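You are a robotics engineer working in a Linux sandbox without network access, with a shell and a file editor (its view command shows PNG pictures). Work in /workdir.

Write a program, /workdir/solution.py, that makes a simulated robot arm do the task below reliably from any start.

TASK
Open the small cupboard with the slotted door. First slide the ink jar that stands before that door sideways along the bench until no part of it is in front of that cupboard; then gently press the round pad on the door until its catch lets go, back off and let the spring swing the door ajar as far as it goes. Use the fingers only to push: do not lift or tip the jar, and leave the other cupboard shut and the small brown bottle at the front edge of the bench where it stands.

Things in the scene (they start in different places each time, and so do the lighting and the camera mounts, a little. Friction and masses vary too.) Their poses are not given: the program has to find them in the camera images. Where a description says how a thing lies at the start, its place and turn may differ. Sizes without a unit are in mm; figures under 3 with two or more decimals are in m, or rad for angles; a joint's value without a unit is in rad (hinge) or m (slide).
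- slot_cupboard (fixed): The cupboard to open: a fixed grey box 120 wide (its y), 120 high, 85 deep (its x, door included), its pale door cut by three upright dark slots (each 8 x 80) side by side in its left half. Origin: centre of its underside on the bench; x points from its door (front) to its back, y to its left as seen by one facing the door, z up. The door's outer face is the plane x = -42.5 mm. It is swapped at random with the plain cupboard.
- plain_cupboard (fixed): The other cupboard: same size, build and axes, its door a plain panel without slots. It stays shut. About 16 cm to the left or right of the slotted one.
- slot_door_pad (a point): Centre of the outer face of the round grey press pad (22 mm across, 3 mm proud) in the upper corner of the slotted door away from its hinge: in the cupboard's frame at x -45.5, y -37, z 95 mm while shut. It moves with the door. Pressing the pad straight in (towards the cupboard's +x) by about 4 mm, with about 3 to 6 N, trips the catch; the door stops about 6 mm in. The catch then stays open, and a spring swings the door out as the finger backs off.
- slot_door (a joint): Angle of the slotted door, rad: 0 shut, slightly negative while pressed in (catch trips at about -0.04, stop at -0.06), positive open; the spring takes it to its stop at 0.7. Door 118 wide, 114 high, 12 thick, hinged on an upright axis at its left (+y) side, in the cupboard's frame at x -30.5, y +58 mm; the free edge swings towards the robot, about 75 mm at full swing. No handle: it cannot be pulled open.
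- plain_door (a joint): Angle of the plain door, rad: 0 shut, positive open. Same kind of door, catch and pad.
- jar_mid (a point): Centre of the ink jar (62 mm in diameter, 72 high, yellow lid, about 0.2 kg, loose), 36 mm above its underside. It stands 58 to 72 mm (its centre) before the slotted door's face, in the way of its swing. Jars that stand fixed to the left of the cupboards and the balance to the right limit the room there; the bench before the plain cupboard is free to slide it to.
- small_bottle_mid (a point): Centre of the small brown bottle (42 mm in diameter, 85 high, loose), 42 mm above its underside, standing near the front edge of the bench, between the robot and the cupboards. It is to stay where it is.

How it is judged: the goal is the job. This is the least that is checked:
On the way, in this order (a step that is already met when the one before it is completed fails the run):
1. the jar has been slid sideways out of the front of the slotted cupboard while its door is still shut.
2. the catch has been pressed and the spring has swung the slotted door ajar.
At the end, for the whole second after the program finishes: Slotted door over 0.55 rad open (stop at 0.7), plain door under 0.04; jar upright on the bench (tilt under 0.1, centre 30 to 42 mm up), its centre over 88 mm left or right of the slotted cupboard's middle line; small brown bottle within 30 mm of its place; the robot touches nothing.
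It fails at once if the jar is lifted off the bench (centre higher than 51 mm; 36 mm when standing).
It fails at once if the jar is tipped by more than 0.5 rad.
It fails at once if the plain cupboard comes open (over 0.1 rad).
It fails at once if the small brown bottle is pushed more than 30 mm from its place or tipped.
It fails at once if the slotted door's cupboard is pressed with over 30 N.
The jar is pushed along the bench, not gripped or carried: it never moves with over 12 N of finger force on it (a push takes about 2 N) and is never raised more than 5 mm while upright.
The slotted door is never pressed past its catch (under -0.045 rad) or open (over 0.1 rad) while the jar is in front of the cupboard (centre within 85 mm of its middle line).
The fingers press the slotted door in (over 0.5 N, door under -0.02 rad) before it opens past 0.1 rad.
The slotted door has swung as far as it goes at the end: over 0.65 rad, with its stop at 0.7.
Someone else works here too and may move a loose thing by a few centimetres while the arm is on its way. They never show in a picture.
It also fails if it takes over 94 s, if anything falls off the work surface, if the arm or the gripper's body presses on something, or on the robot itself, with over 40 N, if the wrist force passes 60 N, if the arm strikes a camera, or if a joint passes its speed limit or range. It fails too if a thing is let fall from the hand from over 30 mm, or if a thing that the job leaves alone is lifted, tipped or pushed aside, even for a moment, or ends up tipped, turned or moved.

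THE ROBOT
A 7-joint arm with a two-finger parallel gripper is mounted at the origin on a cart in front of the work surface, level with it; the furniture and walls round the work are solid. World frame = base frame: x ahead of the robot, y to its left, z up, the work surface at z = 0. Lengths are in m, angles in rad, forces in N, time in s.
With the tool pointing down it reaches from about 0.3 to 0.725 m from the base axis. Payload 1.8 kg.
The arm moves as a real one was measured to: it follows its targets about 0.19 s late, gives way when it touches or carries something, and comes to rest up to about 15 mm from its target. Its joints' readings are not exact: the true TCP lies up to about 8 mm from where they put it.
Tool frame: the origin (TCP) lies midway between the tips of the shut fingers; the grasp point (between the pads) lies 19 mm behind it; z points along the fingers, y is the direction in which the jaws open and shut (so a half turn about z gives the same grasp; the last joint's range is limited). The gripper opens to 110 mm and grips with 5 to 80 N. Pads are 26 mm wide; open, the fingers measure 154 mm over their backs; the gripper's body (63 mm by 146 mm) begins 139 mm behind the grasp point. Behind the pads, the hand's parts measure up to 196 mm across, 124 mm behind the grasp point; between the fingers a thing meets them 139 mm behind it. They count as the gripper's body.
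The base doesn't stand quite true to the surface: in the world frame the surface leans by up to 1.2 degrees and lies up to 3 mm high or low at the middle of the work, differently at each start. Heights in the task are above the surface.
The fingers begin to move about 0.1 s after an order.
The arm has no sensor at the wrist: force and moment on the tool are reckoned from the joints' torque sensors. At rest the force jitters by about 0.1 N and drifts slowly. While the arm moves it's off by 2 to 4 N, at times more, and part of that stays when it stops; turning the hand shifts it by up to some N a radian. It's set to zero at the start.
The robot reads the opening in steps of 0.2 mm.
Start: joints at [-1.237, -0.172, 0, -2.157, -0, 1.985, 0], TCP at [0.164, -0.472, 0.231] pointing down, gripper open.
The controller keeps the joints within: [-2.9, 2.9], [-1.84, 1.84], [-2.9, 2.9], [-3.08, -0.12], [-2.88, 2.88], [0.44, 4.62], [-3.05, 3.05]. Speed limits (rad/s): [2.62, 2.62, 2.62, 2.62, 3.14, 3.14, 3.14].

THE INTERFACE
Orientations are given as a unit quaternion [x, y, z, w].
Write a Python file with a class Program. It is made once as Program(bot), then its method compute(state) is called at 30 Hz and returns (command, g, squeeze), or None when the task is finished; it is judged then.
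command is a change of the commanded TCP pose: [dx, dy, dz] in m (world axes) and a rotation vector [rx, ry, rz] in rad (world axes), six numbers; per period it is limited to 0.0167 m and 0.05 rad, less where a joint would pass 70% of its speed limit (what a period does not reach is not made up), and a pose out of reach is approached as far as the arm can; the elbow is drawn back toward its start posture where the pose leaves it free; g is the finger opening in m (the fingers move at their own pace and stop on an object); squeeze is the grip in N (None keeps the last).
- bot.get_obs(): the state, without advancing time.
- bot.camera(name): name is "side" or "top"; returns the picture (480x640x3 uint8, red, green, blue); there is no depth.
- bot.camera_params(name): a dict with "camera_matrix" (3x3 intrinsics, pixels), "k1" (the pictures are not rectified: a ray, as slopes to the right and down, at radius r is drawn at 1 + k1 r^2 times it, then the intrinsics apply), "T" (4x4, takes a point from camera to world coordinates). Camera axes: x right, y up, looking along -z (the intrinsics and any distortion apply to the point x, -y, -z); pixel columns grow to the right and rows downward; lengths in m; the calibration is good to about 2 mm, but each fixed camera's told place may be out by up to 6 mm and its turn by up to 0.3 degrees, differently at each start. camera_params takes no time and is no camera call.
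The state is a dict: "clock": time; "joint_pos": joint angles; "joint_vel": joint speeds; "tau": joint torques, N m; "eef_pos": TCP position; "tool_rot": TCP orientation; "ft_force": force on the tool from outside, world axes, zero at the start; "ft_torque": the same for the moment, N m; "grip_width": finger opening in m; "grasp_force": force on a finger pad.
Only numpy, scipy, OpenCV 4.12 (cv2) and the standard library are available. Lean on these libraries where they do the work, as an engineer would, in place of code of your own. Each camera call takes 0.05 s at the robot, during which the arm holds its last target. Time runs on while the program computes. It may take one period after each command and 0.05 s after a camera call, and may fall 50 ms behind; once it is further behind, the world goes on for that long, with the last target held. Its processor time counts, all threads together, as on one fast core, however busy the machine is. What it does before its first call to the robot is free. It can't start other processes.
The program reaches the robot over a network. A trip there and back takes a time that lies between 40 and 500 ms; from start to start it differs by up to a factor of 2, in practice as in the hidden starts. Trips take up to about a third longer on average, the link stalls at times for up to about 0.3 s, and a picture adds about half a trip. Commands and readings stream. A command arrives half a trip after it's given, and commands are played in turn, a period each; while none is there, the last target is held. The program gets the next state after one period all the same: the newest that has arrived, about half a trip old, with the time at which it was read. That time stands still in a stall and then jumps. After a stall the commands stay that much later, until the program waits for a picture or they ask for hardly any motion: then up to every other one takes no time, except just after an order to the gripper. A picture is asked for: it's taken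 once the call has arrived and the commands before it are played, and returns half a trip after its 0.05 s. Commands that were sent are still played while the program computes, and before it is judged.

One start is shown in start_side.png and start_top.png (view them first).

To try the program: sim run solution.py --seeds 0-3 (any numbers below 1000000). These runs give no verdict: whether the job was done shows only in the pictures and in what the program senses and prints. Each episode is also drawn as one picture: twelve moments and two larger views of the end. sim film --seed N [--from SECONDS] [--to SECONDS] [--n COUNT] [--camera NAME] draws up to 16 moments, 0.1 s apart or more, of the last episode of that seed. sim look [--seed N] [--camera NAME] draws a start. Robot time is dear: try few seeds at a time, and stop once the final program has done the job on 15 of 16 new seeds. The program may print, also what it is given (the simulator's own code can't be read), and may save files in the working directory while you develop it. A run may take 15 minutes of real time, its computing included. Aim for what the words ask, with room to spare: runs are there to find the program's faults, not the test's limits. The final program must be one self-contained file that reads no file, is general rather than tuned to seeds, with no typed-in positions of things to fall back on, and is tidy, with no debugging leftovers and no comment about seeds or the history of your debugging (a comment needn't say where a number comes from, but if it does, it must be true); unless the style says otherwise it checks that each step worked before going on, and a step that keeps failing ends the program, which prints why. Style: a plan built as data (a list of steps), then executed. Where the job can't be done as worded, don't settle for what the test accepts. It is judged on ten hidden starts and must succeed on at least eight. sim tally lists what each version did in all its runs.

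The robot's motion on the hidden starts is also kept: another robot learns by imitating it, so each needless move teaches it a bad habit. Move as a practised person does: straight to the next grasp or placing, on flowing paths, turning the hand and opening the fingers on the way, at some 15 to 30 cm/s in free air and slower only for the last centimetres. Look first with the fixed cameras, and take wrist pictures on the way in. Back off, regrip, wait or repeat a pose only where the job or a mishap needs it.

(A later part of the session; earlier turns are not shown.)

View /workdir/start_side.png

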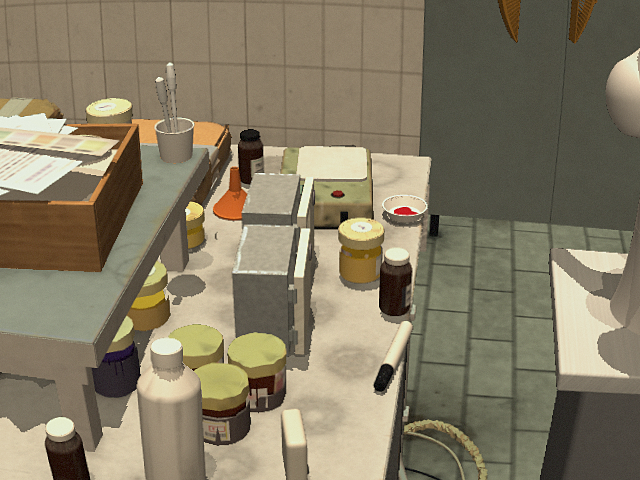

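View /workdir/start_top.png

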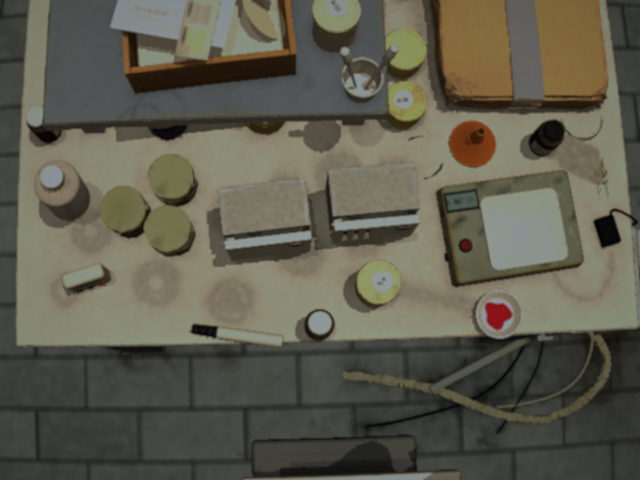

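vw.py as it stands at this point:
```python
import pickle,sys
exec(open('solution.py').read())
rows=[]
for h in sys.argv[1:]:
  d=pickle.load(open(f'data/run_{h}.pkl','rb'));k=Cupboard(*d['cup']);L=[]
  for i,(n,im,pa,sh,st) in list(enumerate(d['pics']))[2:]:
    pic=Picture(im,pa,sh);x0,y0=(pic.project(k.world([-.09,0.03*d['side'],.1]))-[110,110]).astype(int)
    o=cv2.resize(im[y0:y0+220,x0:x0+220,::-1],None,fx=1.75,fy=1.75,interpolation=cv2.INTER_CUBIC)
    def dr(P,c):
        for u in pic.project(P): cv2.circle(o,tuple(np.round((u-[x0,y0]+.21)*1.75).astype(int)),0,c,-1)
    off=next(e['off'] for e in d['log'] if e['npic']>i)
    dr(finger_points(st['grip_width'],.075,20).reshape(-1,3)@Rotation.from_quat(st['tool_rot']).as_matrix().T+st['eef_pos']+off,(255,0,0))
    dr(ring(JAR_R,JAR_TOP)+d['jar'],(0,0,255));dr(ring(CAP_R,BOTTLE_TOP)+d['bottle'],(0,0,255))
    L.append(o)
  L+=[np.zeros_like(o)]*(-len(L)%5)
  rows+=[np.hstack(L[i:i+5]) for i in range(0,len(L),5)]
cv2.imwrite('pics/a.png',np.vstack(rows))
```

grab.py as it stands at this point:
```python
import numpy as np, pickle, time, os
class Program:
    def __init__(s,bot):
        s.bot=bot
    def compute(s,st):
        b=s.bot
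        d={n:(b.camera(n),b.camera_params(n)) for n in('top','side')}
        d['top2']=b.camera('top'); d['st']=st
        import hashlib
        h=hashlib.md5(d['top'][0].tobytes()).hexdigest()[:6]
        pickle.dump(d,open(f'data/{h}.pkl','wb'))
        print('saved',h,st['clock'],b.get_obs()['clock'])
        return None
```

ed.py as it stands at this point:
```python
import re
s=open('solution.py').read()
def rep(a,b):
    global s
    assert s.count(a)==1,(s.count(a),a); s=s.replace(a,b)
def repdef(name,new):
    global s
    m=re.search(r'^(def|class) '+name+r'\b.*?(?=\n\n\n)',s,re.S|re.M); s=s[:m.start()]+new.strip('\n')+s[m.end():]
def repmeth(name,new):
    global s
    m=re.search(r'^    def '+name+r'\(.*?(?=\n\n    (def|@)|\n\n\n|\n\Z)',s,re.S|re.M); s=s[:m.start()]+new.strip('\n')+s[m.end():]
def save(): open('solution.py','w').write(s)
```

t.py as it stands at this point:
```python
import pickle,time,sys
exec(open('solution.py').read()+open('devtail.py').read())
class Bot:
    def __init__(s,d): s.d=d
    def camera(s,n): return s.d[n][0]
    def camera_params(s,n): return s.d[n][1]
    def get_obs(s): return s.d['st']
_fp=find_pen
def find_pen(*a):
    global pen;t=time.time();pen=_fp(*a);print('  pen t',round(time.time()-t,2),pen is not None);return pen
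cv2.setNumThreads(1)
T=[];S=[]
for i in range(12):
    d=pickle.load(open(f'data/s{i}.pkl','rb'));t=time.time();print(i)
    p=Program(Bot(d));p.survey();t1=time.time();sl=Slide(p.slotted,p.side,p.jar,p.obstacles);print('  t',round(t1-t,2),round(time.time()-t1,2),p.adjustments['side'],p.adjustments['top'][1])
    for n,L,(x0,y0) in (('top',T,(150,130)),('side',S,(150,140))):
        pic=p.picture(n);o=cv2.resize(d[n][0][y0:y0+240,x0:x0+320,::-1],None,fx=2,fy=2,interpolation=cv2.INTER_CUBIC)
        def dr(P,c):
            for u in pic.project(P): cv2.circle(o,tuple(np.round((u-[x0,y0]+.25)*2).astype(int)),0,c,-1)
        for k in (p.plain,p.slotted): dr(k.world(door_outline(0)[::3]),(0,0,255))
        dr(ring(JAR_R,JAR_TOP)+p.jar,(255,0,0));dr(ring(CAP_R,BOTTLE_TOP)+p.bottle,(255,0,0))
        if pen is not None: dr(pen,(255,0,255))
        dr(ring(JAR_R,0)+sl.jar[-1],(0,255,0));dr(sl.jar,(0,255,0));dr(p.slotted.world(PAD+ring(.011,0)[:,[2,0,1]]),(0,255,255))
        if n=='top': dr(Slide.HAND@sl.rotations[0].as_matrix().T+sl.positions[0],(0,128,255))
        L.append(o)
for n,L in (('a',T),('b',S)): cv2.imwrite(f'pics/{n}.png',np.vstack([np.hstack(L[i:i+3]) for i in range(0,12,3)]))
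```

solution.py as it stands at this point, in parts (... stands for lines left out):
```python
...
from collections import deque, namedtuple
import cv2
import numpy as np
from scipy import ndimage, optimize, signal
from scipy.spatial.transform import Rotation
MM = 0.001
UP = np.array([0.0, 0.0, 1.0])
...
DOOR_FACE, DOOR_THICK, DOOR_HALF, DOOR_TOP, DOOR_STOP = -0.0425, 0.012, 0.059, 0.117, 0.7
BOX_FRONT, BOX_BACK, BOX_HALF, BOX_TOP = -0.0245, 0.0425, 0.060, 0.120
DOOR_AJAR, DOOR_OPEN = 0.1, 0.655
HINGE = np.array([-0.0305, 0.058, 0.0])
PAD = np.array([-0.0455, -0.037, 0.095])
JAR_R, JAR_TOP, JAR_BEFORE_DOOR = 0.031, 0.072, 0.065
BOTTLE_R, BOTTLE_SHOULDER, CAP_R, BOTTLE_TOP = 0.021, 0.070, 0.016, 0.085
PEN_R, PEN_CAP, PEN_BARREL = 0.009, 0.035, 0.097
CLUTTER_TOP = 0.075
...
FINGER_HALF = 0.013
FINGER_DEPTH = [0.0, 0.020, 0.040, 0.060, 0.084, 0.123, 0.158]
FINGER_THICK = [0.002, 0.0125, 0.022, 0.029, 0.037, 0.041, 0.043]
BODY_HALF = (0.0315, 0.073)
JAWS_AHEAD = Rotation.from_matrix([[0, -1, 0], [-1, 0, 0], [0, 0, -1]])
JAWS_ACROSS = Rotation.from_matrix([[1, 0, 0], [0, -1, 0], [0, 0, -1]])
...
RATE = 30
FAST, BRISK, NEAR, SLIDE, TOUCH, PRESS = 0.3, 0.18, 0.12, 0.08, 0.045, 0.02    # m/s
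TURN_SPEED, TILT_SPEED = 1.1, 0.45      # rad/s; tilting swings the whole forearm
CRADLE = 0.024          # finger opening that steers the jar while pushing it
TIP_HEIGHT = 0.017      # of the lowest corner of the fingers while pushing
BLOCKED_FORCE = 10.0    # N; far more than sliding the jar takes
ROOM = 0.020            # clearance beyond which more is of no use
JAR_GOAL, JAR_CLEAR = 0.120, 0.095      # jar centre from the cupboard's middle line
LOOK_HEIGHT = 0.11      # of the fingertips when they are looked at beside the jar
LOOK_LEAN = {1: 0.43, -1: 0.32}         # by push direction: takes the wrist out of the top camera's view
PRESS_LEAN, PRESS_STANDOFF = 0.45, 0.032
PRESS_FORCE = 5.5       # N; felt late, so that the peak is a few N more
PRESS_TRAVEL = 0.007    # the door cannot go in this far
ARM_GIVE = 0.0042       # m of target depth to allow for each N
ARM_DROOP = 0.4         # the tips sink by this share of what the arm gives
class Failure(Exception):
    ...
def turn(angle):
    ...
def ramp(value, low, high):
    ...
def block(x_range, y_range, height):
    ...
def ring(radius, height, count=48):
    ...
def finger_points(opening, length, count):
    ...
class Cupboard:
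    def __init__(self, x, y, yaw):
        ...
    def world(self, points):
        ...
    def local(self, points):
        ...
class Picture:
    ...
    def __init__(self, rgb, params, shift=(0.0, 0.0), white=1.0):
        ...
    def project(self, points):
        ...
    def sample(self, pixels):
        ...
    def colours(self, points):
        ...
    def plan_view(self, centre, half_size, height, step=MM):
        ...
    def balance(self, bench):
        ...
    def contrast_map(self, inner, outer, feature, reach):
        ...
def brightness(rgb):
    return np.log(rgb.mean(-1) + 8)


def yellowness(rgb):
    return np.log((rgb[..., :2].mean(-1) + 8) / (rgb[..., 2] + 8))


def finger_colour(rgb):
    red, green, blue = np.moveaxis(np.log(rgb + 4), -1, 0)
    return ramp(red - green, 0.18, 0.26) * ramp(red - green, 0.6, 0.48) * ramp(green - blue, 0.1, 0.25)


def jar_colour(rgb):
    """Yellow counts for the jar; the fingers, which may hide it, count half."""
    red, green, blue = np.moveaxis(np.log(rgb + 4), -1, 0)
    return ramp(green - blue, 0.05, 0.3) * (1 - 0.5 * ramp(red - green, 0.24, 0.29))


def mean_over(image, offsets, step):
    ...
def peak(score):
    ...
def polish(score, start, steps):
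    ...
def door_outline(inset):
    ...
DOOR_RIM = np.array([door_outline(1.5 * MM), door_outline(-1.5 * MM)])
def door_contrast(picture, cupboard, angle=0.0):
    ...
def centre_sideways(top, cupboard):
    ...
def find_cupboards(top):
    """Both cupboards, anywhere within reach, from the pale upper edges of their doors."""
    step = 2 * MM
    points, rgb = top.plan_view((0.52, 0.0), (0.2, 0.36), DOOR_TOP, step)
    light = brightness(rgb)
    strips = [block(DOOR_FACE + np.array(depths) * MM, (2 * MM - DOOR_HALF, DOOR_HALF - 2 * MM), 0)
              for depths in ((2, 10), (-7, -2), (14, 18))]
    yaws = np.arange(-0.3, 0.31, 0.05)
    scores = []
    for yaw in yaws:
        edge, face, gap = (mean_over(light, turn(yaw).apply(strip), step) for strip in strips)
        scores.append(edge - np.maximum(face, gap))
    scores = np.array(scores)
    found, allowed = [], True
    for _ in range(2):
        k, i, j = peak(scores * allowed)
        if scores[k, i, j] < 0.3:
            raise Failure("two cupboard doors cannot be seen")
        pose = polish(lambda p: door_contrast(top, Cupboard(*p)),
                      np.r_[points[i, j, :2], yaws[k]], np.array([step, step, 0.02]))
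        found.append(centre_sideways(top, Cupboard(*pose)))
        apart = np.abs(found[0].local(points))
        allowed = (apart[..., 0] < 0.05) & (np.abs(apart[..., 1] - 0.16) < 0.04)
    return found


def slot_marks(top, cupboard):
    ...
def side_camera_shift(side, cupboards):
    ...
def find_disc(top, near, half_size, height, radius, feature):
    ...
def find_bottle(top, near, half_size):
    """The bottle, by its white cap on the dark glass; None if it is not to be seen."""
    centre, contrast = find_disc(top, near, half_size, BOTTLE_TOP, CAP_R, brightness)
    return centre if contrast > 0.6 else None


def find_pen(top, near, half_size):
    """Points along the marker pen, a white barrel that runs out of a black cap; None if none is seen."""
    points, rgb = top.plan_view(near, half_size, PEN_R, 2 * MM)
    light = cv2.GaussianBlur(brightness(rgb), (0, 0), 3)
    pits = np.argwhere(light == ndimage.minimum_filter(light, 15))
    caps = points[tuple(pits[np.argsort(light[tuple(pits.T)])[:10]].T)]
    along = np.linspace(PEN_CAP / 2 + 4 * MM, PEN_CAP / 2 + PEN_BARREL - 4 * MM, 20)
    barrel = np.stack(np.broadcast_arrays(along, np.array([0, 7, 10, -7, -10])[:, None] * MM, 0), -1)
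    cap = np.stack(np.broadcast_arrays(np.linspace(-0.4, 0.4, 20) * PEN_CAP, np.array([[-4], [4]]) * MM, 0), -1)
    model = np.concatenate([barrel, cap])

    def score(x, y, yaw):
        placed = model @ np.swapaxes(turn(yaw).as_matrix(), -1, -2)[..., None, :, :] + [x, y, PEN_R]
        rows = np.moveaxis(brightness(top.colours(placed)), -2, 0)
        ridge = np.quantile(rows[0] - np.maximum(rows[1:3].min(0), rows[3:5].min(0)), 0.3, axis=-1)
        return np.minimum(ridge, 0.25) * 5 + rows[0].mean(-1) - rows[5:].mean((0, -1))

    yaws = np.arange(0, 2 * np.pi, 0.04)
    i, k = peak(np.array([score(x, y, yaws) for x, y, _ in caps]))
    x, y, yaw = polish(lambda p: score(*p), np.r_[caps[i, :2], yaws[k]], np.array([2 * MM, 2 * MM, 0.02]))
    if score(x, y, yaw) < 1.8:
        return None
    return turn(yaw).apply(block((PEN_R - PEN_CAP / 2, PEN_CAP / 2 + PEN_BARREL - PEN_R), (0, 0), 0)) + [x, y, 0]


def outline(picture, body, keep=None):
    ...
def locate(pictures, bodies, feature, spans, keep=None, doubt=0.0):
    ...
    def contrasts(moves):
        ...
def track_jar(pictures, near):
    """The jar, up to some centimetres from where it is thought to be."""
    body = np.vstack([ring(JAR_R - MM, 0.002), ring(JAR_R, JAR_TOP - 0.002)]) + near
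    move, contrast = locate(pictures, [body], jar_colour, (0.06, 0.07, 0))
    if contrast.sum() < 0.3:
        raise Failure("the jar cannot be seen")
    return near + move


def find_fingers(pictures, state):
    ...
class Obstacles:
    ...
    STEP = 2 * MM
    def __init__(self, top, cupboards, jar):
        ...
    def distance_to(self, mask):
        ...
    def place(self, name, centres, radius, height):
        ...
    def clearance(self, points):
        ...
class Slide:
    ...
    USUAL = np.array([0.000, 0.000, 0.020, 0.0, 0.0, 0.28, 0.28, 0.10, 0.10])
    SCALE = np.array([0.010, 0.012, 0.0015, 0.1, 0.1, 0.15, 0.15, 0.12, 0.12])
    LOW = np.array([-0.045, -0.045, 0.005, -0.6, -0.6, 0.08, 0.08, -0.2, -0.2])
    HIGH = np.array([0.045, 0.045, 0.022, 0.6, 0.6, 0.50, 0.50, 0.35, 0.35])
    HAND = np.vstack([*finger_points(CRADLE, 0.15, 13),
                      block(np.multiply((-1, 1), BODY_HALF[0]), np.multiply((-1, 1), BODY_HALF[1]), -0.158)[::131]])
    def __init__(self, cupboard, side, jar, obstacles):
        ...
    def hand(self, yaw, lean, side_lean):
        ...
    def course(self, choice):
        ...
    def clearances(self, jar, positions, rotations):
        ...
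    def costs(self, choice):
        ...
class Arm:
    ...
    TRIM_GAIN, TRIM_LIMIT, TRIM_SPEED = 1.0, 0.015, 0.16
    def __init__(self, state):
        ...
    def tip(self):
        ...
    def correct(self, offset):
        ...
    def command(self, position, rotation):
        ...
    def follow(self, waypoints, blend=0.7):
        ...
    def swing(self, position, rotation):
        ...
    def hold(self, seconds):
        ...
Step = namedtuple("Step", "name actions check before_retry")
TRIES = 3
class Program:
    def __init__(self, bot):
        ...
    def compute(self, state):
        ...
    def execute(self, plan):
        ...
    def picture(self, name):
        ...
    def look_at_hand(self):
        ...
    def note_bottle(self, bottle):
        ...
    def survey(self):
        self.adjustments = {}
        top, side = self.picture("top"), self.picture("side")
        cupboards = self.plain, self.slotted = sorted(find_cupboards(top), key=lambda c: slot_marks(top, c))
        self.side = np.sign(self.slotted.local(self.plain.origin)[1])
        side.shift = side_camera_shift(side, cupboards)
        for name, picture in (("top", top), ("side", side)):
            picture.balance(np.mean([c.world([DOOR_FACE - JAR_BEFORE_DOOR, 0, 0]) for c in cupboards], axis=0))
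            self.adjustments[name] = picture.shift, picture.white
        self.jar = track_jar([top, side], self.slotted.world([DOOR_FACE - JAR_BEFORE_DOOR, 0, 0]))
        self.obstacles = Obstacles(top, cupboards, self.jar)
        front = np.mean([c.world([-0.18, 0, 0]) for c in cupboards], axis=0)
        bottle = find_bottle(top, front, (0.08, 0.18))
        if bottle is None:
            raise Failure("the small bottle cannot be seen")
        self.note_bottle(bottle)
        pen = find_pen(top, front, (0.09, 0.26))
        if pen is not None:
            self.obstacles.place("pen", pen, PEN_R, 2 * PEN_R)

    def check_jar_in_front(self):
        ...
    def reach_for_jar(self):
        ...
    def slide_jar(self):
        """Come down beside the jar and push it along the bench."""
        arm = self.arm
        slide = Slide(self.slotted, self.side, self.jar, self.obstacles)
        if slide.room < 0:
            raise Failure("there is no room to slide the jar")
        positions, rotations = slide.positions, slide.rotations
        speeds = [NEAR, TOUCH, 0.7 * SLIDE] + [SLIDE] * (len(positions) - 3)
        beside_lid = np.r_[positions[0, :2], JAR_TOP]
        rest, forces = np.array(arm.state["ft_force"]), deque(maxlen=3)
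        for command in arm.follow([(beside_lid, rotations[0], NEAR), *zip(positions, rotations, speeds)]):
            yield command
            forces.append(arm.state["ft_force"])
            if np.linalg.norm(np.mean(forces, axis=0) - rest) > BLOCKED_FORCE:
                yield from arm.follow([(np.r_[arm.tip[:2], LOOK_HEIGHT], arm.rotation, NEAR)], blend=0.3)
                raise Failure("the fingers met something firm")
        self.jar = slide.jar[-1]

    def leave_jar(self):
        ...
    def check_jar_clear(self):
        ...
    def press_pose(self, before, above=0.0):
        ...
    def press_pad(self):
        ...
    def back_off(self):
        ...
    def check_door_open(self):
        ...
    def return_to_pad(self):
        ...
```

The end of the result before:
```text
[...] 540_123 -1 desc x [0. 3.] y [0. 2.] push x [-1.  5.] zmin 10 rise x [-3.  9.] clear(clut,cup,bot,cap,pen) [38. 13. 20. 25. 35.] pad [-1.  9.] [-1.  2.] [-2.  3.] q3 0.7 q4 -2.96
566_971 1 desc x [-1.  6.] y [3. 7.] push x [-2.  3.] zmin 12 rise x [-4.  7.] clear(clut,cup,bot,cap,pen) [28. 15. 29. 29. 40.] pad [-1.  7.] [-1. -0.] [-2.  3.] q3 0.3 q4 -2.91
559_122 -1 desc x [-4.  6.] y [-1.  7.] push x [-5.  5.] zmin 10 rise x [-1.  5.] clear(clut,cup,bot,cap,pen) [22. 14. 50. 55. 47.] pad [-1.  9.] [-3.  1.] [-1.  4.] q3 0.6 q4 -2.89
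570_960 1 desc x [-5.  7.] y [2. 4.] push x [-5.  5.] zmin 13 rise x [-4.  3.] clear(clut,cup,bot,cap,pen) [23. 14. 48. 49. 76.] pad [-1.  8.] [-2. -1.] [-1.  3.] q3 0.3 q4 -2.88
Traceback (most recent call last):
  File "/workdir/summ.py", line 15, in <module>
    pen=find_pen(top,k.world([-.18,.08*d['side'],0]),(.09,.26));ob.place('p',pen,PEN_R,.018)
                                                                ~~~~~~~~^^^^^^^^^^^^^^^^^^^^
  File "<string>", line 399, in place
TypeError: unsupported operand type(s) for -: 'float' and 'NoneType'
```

```bash
cd /workdir; python3 vw.py 542_948 523_122 540_123; python3 - <<'E'
import pickle,cv2,numpy as np
a=[pickle.load(open(f'data/run_{h}.pkl','rb'))['pics'][0][1][130:390,130:500,::-1] for h in ('523_122','542_948')]
cv2.imwrite('pics/b.png',cv2.resize(np.hstack(a),None,fx=2.5,fy=2.5,interpolation=cv2.INTER_CUBIC))
E
```

View /workdir/pics/a.png

View /workdir/pics/b.png

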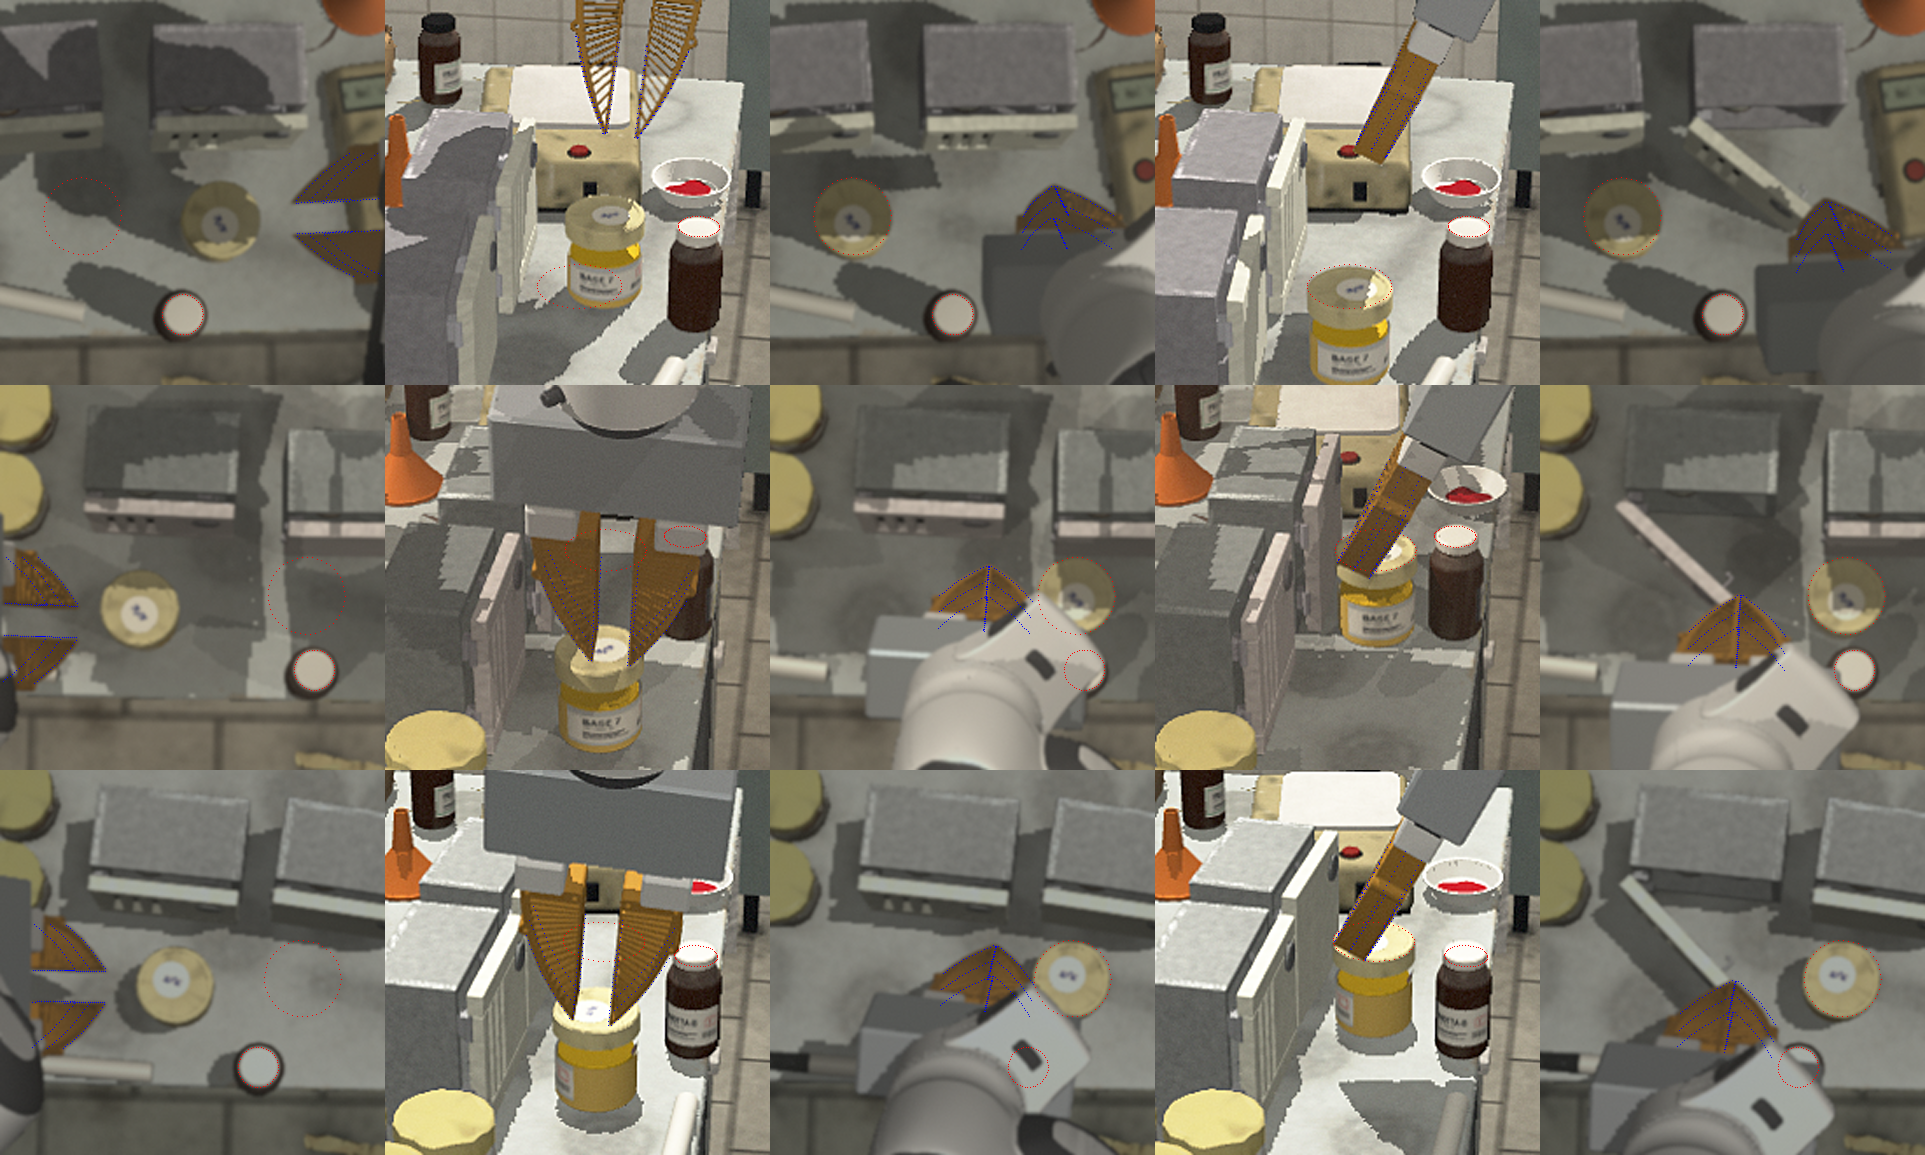

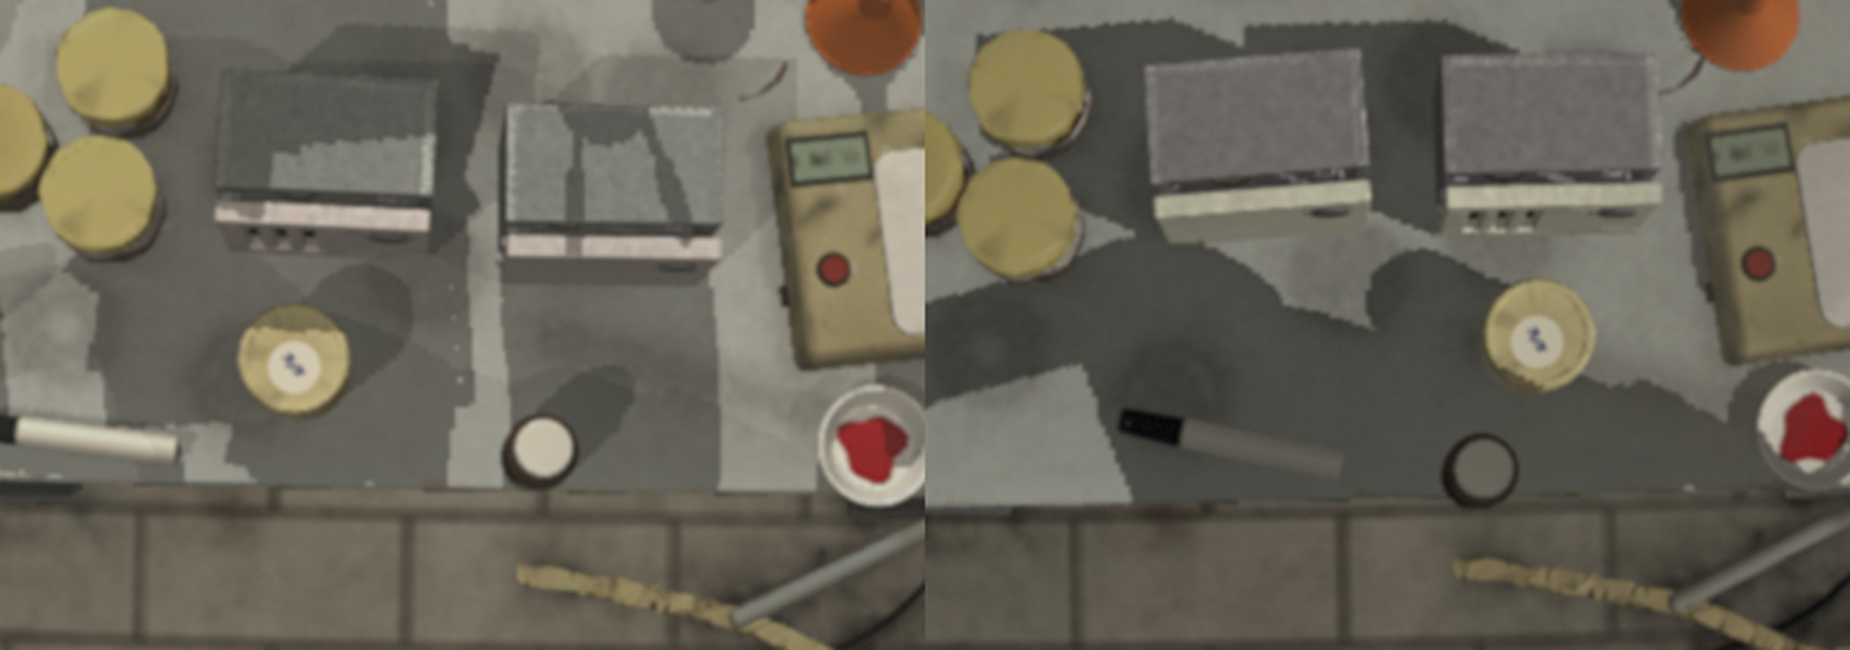

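```bash
cd /workdir; mkdir -p st; cat > grab.py <<'E'
import pickle, hashlib
class Program:
    def __init__(s,bot): s.bot=bot
    def compute(s,st):
        d={n:(s.bot.camera(n),s.bot.camera_params(n)) for n in('top','side')};d['st']=st
        h=hashlib.md5(d['top'][0].tobytes()).hexdigest()[:6];pickle.dump(d,open(f'st/{h}.pkl','wb'));print(h)
E
sim run grab.py --seeds 100-135 | grep -E '^seed|^    ' | awk '/^seed.*ran/{s=$2+0} /^    /{print $1,s}' | while read h s; do mv st/$h.pkl st/s$s.pkl; done
cp data/s*.pkl st/; python3 - <<'E'
import pickle,glob
for i,h in enumerate(['542_948','540_123','566_971','559_122','570_960','523_122']):
    d=pickle.load(open(f'data/run_{h}.pkl','rb'));pickle.dump({p[0]:p[1:3] for p in d['pics'][:2]}|{'st':None},open(f'st/s{20+i}.pkl','wb'))
E
cat > e1.py <<'E'
from ed import *
rep("ramp(red - green, 0.18, 0.26) * ramp(red - green, 0.6, 0.48) * ramp(green - blue, 0.1, 0.25)","orange(red - green, green - blue) * ramp(red - green, 0.6, 0.48) * ramp(green - blue, 0.08, 0.2)")
rep('''def finger_colour''','''def orange(red_over_green, green_over_blue):
    """Tells the fingers' orange from the ink's yellow by hue, so that glare matters little."""
    return ramp(red_over_green - 0.2 * green_over_blue, 0.05, 0.12)


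def finger_colour''')
rep("(1 - 0.5 * ramp(red - green, 0.24, 0.29))","(1 - 0.5 * orange(red - green, green - blue))")
rep("(0.09, 0.26)","(0.09, 0.32)")
rep("np.r_[positions[0, :2], JAR_TOP]","np.r_[positions[0, :2], JAR_TOP + 0.012]")
save()
E
cp solution.py prev.py; python3 e1.py
cat > t.py <<'E'
import pickle,time,sys,glob
src=open('solution.py').read()
src=src.replace("        if scores[k, i, j] < ","        N.append(scores[k,i,j])\n        if scores[k, i, j] < ").replace("    return centre if contrast","    N.append(contrast)\n    return centre if contrast").replace("    if score(x, y, yaw) <","    N.append(score(x,y,yaw))\n    if score(x, y, yaw) <").replace("    if contrast.sum() <","    N.extend(contrast)\n    if contrast.sum() <")
exec(src)
np.set_printoptions(precision=2,suppress=True,linewidth=200,floatmode='fixed')
class Bot:
    def __init__(s,d): s.d=d
    def camera(s,n): return s.d[n][0]
    def camera_params(s,n): return s.d[n][1]
_fp=find_pen
def find_pen(*a):
    global pen;pen=_fp(*a);return pen
T=[];S=[]
ids=sorted(int(f[4:-4]) for f in glob.glob('st/s*.pkl'))
if len(sys.argv)>1: ids=list(map(int,sys.argv[1:]))
for i in ids:
    d=pickle.load(open(f'st/s{i}.pkl','rb'));N=[];p=Program(Bot(d))
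    try: p.survey();p.check_jar_in_front()
    except Failure as e: print(i,'FAIL',e,np.array(N));T.append(cv2.resize(d['top'][0][130:370,150:470,::-1],None,fx=1.2,fy=1.2));S.append(T[-1]);continue
    sl=Slide(p.slotted,p.side,p.jar,p.obstacles);top=p.picture('top')
    print(i,np.array(N),'slots',np.array([slot_marks(top,c) for c in(p.slotted,p.plain)]),'room %.0f'%(sl.room*1e3),'jar',(p.slotted.local(p.jar)*1e3).round()[:2],'sh',p.adjustments['side'][0].round())
    for n,L,(x0,y0) in (('top',T,(150,130)),('side',S,(150,140))):
        pic=p.picture(n);o=cv2.resize(d[n][0][y0:y0+240,x0:x0+320,::-1],None,fx=1.2,fy=1.2,interpolation=cv2.INTER_CUBIC)
        def dr(P,c):
            for u in pic.project(P): cv2.circle(o,tuple(np.round((u-[x0,y0]+.08)*1.2).astype(int)),0,c,-1)
        for k in (p.plain,p.slotted): dr(k.world(door_outline(0)[::3]),(0,0,255))
        dr(ring(JAR_R,JAR_TOP)+p.jar,(255,0,0));dr(ring(CAP_R,BOTTLE_TOP)+p.bottle,(255,0,0))
        if pen is not None: dr(pen,(255,0,255))
        dr(p.slotted.world(PAD+ring(.011,0)[:,[2,0,1]]),(0,255,255));cv2.putText(o,str(i),(5,20),0,.6,(0,255,0),2)
        if n=='top': dr(p.obstacles.points[np.abs(p.obstacles.prisms['clutter'][0])<.0011],(0,255,0))
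        L.append(o)
for n,L in (('a',T),('b',S)):
    L=L[-36:] if len(L)>36 else L;L+=[L[0]*0]*(-len(L)%6);cv2.imwrite(f'pics/{n}.png',np.vstack([np.hstack(L[i:i+6]) for i in range(0,len(L),6)]))
E
python3 t.py
```

View /workdir/pics/a.png

```text
0 [0.80 0.70 0.59 0.56 1.11 3.27] slots [0.06 0.01] room 15 jar [-102.00   16.00] sh [4.00 6.00]
1 [0.87 0.83 0.52 0.43 1.05 3.31] slots [0.10 0.00] room 17 jar [-114.00   11.00] sh [-1.00 -2.00]
2 [0.95 0.93 0.48 0.54 1.07 3.29] slots [0.13 0.01] room 17 jar [-105.00    3.00] sh [-2.00  7.00]
3 [0.87 0.79 0.44 0.42 1.12 3.33] slots [0.20 0.01] room 10 jar [-112.00   -4.00] sh [ 0.00 -1.00]
4 [0.84 0.81 0.53 0.37 1.10 3.30] slots [0.22 0.01] room 12 jar [-101.00   -5.00] sh [-6.00  1.00]
5 [0.95 0.93 0.53 0.49 1.06 3.33] slots [0.23 0.01] room 10 jar [-99.00   9.00] sh [-1.00  1.00]
6 [0.69 0.68 0.51 0.68 0.83 2.64] slots [0.18 0.01] room 16 jar [-113.00  -24.00] sh [1.00 0.00]
7 [1.10 0.95 0.53 0.35 1.12 3.41] slots [0.17 0.01] room 19 jar [-107.00   -8.00] sh [ 0.00 -1.00]
8 [0.87 0.83 0.64 0.47 1.08 3.24] slots [0.21 0.01] room 19 jar [-107.00  -14.00] sh [ 2.00 -4.00]
9 [0.97 0.96 0.64 0.44 1.02 3.34] slots [0.15 0.01] room 16 jar [-109.00   -6.00] sh [1.00 9.00]
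10 [0.67 0.64 0.49 0.26 0.91 2.63] slots [0.12 0.00] room 11 jar [-101.00   17.00] sh [-2.00  4.00]
11 [0.88 0.84 0.49 0.52 0.96 3.33] slots [0.13 0.01] room 18 jar [-105.00   -8.00] sh [-15.00   0.00]
20 [0.54 0.45 0.55 0.53 0.69 2.69] slots [0.09 0.02] room 15 jar [-107.00    6.00] sh [-6.00 -1.00]
21 [0.89 0.79 0.60 0.31 0.95 2.57] slots [0.15 0.01] room 15 jar [-106.00  -16.00] sh [9.00 2.00]
22 [0.95 0.88 0.47 0.45 1.11 3.34] slots [0.22 0.01] room 19 jar [-106.00    3.00] sh [-0.00  4.00]
23 [0.78 0.74 0.72 0.60 0.94 3.17] slots [0.11 0.01] room 17 jar [-107.00   -6.00] sh [-1.00  2.00]
24 [1.11 1.08 0.37 0.38 1.02 2.72] slots [0.19 0.01] room 17 jar [-101.00   11.00] sh [-4.00 -8.00]
25 [0.72 0.68 0.63 0.58 0.96 2.77] slots [0.09 0.00] room 8 jar [-112.00   14.00] sh [-2.00  2.00]
100 [0.87 0.86 0.36 0.43 0.83 2.53] slots [0.14 0.01] room 16 jar [-113.00   24.00] sh [-6.00  7.00]
101 [0.96 0.93 0.44 0.57 1.04 3.33] slots [0.14 0.01] room 18 jar [-110.00   16.00] sh [-0.00 -2.00]
102 [0.84 0.75 0.46 0.51 0.96 2.66] slots [0.04 0.00] room 23 jar [-111.00  -20.00] sh [ 6.00 -5.00]
103 [1.03 0.95 0.56 0.43 1.15 3.37] slots [0.17 0.03] room 13 jar [-106.00   -2.00] sh [ 3.00 -1.00]
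104 [0.78 0.77 0.51 0.70 1.01 3.25] slots [0.09 0.00] room 11 jar [-104.00  -22.00] sh [-1.00 -0.00]
105 [1.01 1.00 0.62 0.42 1.05 3.37] slots [0.18 0.01] room 16 jar [-111.00    1.00] sh [ 7.00 -6.00]
106 [0.61 0.43 0.62 0.55 1.08 3.28] slots [0.11 0.00] room 21 jar [-113.00    7.00] sh [-3.00  0.00]
107 [0.86 0.80 0.70 0.53 1.03 3.21] slots [0.18 0.01] room 19 jar [-103.00  -15.00] sh [-4.00  4.00]
108 [0.97 0.90 0.53 0.62 1.11 3.37] slots [0.10 0.01] room 17 jar [-104.00    3.00] sh [-3.00  2.00]
109 [0.90 0.88 0.55 0.25 1.15 3.38] slots [0.21 0.01] room 11 jar [-100.00   20.00] sh [-3.00  9.00]
110 [0.90 0.80 0.63 0.34 0.98 3.26] slots [0.12 0.01] room 20 jar [-107.00    0.00] sh [-9.00 -7.00]
111 FAIL two cupboard doors cannot be seen [0.36 0.29]
112 [0.71 0.70 0.64 0.52 1.07 3.33] slots [0.09 0.02] room 17 jar [-102.00  -23.00] sh [ 5.00 -5.00]
113 [0.82 0.77 0.59 0.44 0.97 2.78] slots [0.17 0.01] room 19 jar [-104.00   -2.00] sh [-2.00 -3.00]
114 [0.91 0.86 0.38 0.26 1.05 3.31] slots [0.19 0.01] room 3 jar [-113.00  -19.00] sh [-8.00  3.00]
115 [0.84 0.83 0.53 0.33 0.83 3.07] slots [0.21 0.01] room -1 jar [-107.00  -20.00] sh [-2.00  2.00]
116 [0.73 0.63 0.54 0.57 0.87 2.68] slots [0.15 0.01] room 19 jar [-107.00  -10.00] sh [-1.00 -5.00]
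117 [0.57 0.55 0.72 0.43 1.08 3.37] slots [0.11 0.01] room 10 jar [-106.00   19.00] sh [1.00 4.00]
118 [0.88 0.80 0.62 0.43 1.16 3.38] slots [0.21 0.01] room 16 jar [-101.00  -20.00] sh [-2.00 -1.00]
119 [0.97 0.94 0.69 0.52 1.11 3.16] slots [0.12 0.01] room 18 jar [-100.00  -18.00] sh [3.00 5.00]
120 [0.92 0.91 0.61 0.52 1.05 3.33] slots [0.15 0.01] room 16 jar [-106.00  -24.00] sh [-5.00  6.00]
121 [0.64 0.55 0.60 0.63 0.94 2.59] slots [0.14 0.00] room 17 jar [-114.00   14.00] sh [-7.00  6.00]
122 [0.77 0.74 0.41 0.51 0.90 2.79] slots [0.09 0.01] room 19 jar [-102.00  -24.00] sh [-4.00 -4.00]
123 [0.85 0.75 0.71 0.71 0.99 3.25] slots [0.07 0.00] room 13 jar [-103.00    1.00] sh [ 5.00 -3.00]
124 [0.91 0.90 0.72 0.40 1.10 3.33] slots [0.12 0.01] room 12 jar [-111.00  -10.00] sh [11.00  8.00]
125 [0.70 0.69 0.55 0.59 0.91 2.66] slots [0.09 0.01] room 17 jar [-112.00    7.00] sh [-0.00  0.00]
126 [0.96 0.85 0.65 0.58 1.12 3.33] slots [0.11 0.01] room 17 jar [-112.00   14.00] sh [-1.00 -2.00]
127 [0.69 0.66 0.62 0.57 1.03 2.79] slots [0.17 0.01] room 18 jar [-113.00   20.00] sh [ 3.00 -4.00]
128 [0.76 0.61 0.67 0.69 1.13 3.29] slots [0.21 0.00] room 21 jar [-109.00   17.00] sh [-2.00  4.00]
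129 [0.93 0.90 0.62 0.32 1.07 3.35] slots [0.10 0.01] room 9 jar [-109.00  -15.00] sh [3.00 1.00]
130 [1.03 1.03 0.69 0.57 1.12 3.40] slots [0.11 0.02] room 16 jar [-113.00   -4.00] sh [ 2.00 -4.00]
131 [0.92 0.89 0.60 0.66 1.01 3.39] slots [0.16 0.01] room 16 jar [-102.00   15.00] sh [ 1.00 -0.00]
132 [0.76 0.67 0.37 0.48 0.91 3.04] slots [0.10 0.04] room 19 jar [-111.00   25.00] sh [4.00 1.00]
133 [0.70 0.68 0.65 0.62 0.90 2.70] slots [0.11 0.01] room 16 jar [-105.00   11.00] sh [ 7.00 -1.00]
134 [0.67 0.64 0.60 0.54 1.16 3.32] slots [0.16 0.00] room 14 jar [-110.00    5.00] sh [-0.00  7.00]
135 [0.78 0.72 0.66 0.25 0.94 2.64] slots [0.08 0.01] room 17 jar [-106.00    1.00] sh [-4.00 10.00]
```

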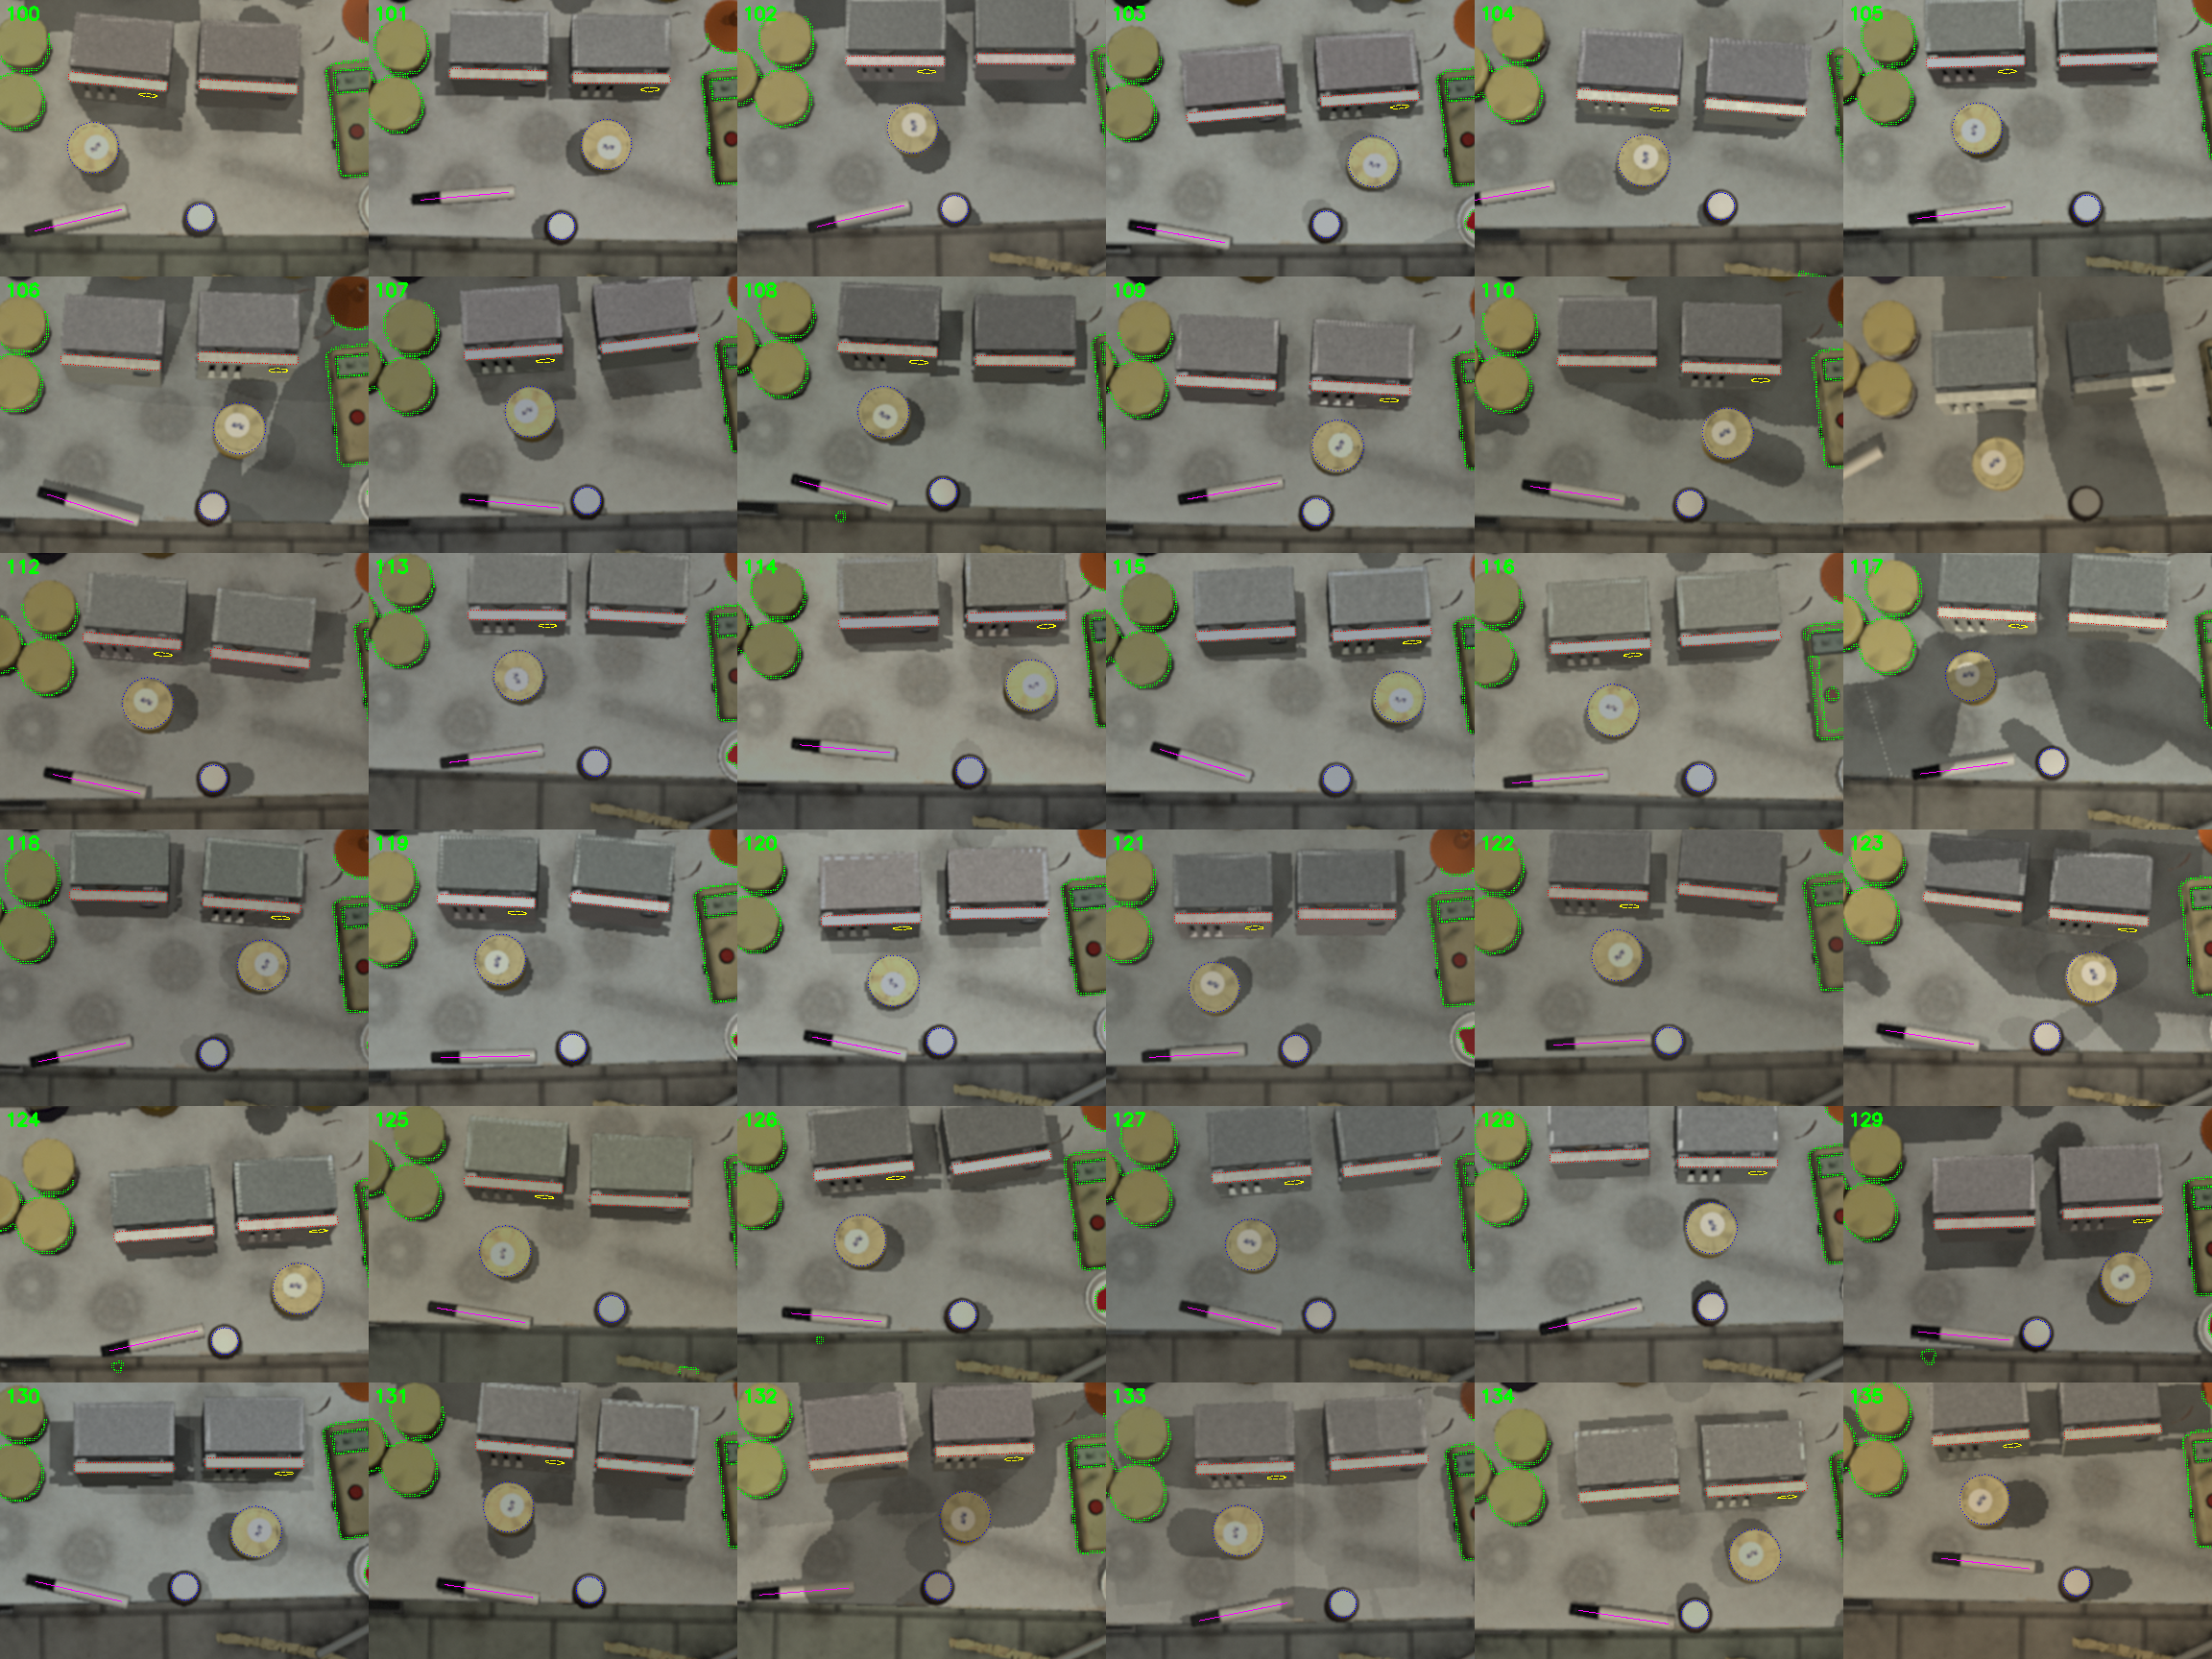

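```bash
cd /workdir; cat > t3.py <<'E'
import pickle,glob
exec(open('solution.py').read())
np.set_printoptions(precision=2,suppress=True,linewidth=200,floatmode='fixed')
F={'old':lambda e,f,g,t:e-np.maximum(f,g),'geo':lambda e,f,g,t:np.cbrt((e-f).clip(0)*(e-g).clip(0)*(t-g).clip(0)),'geo2':lambda e,f,g,t:np.sqrt((e-g).clip(0)*np.minimum(e-f,t-g).clip(0)),'geo3':lambda e,f,g,t:np.cbrt((e-f).clip(0)*(e-g).clip(0)*(e-t).clip(0))}
Rr={k:[] for k in F}
for f in sorted(glob.glob('st/s*.pkl')):
    top=Picture(*pickle.load(open(f,'rb'))['top']);step=.002
    points, rgb = top.plan_view((0.52, 0.0), (0.2, 0.36), DOOR_TOP, step);light=brightness(rgb)
    strips = [block(DOOR_FACE + np.array(d) * MM, (2 * MM - DOOR_HALF, DOOR_HALF - 2 * MM), 0) for d in ((2, 10), (-7, -2), (14, 18),(27,50))]
    M=np.array([[mean_over(light, turn(y).apply(s), step) for y in np.arange(-.3,.31,.05)] for s in strips])
    for k,fn in F.items():
        sc=fn(*M).max(0);o=[]
        for _ in range(3):
            i=peak(sc);o.append(sc[i]);d=np.abs(points-points[i]);sc[(d[...,0]<.015)&(d[...,1]<.11)]=0
        Rr[k].append([int(f[4:-4]),*o])
for k,v in Rr.items():
    v=np.array(v);print(k,v[np.argsort(v[:,2]-v[:,3])[:5]].tolist().__repr__()[:0]);print(v[np.argsort(v[:,2]/v[:,3])[:5]])
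E
python3 t3.py
```

```text
old 
[[106.00   0.61   0.43   0.42]
 [111.00   0.36   0.29   0.28]
 [ 20.00   0.54   0.45   0.36]
 [134.00   0.67   0.64   0.49]
 [ 10.00   0.67   0.64   0.48]]
geo 
[[111.00   0.41   0.29   0.28]
 [ 10.00   0.59   0.55   0.50]
 [122.00   0.62   0.62   0.55]
 [ 21.00   0.80   0.70   0.60]
 [106.00   0.62   0.56   0.44]]
geo2 
[[ 10.00   0.58   0.51   0.51]
 [111.00   0.46   0.28   0.26]
 [122.00   0.58   0.55   0.52]
 [ 21.00   0.74   0.63   0.58]
 [116.00   0.61   0.52   0.42]]
geo3 
[[116.00   0.53   0.47   0.46]
 [  6.00   0.47   0.45   0.39]
 [  4.00   0.57   0.52   0.45]
 [  8.00   0.59   0.56   0.48]
 [ 21.00   0.62   0.59   0.49]]
```

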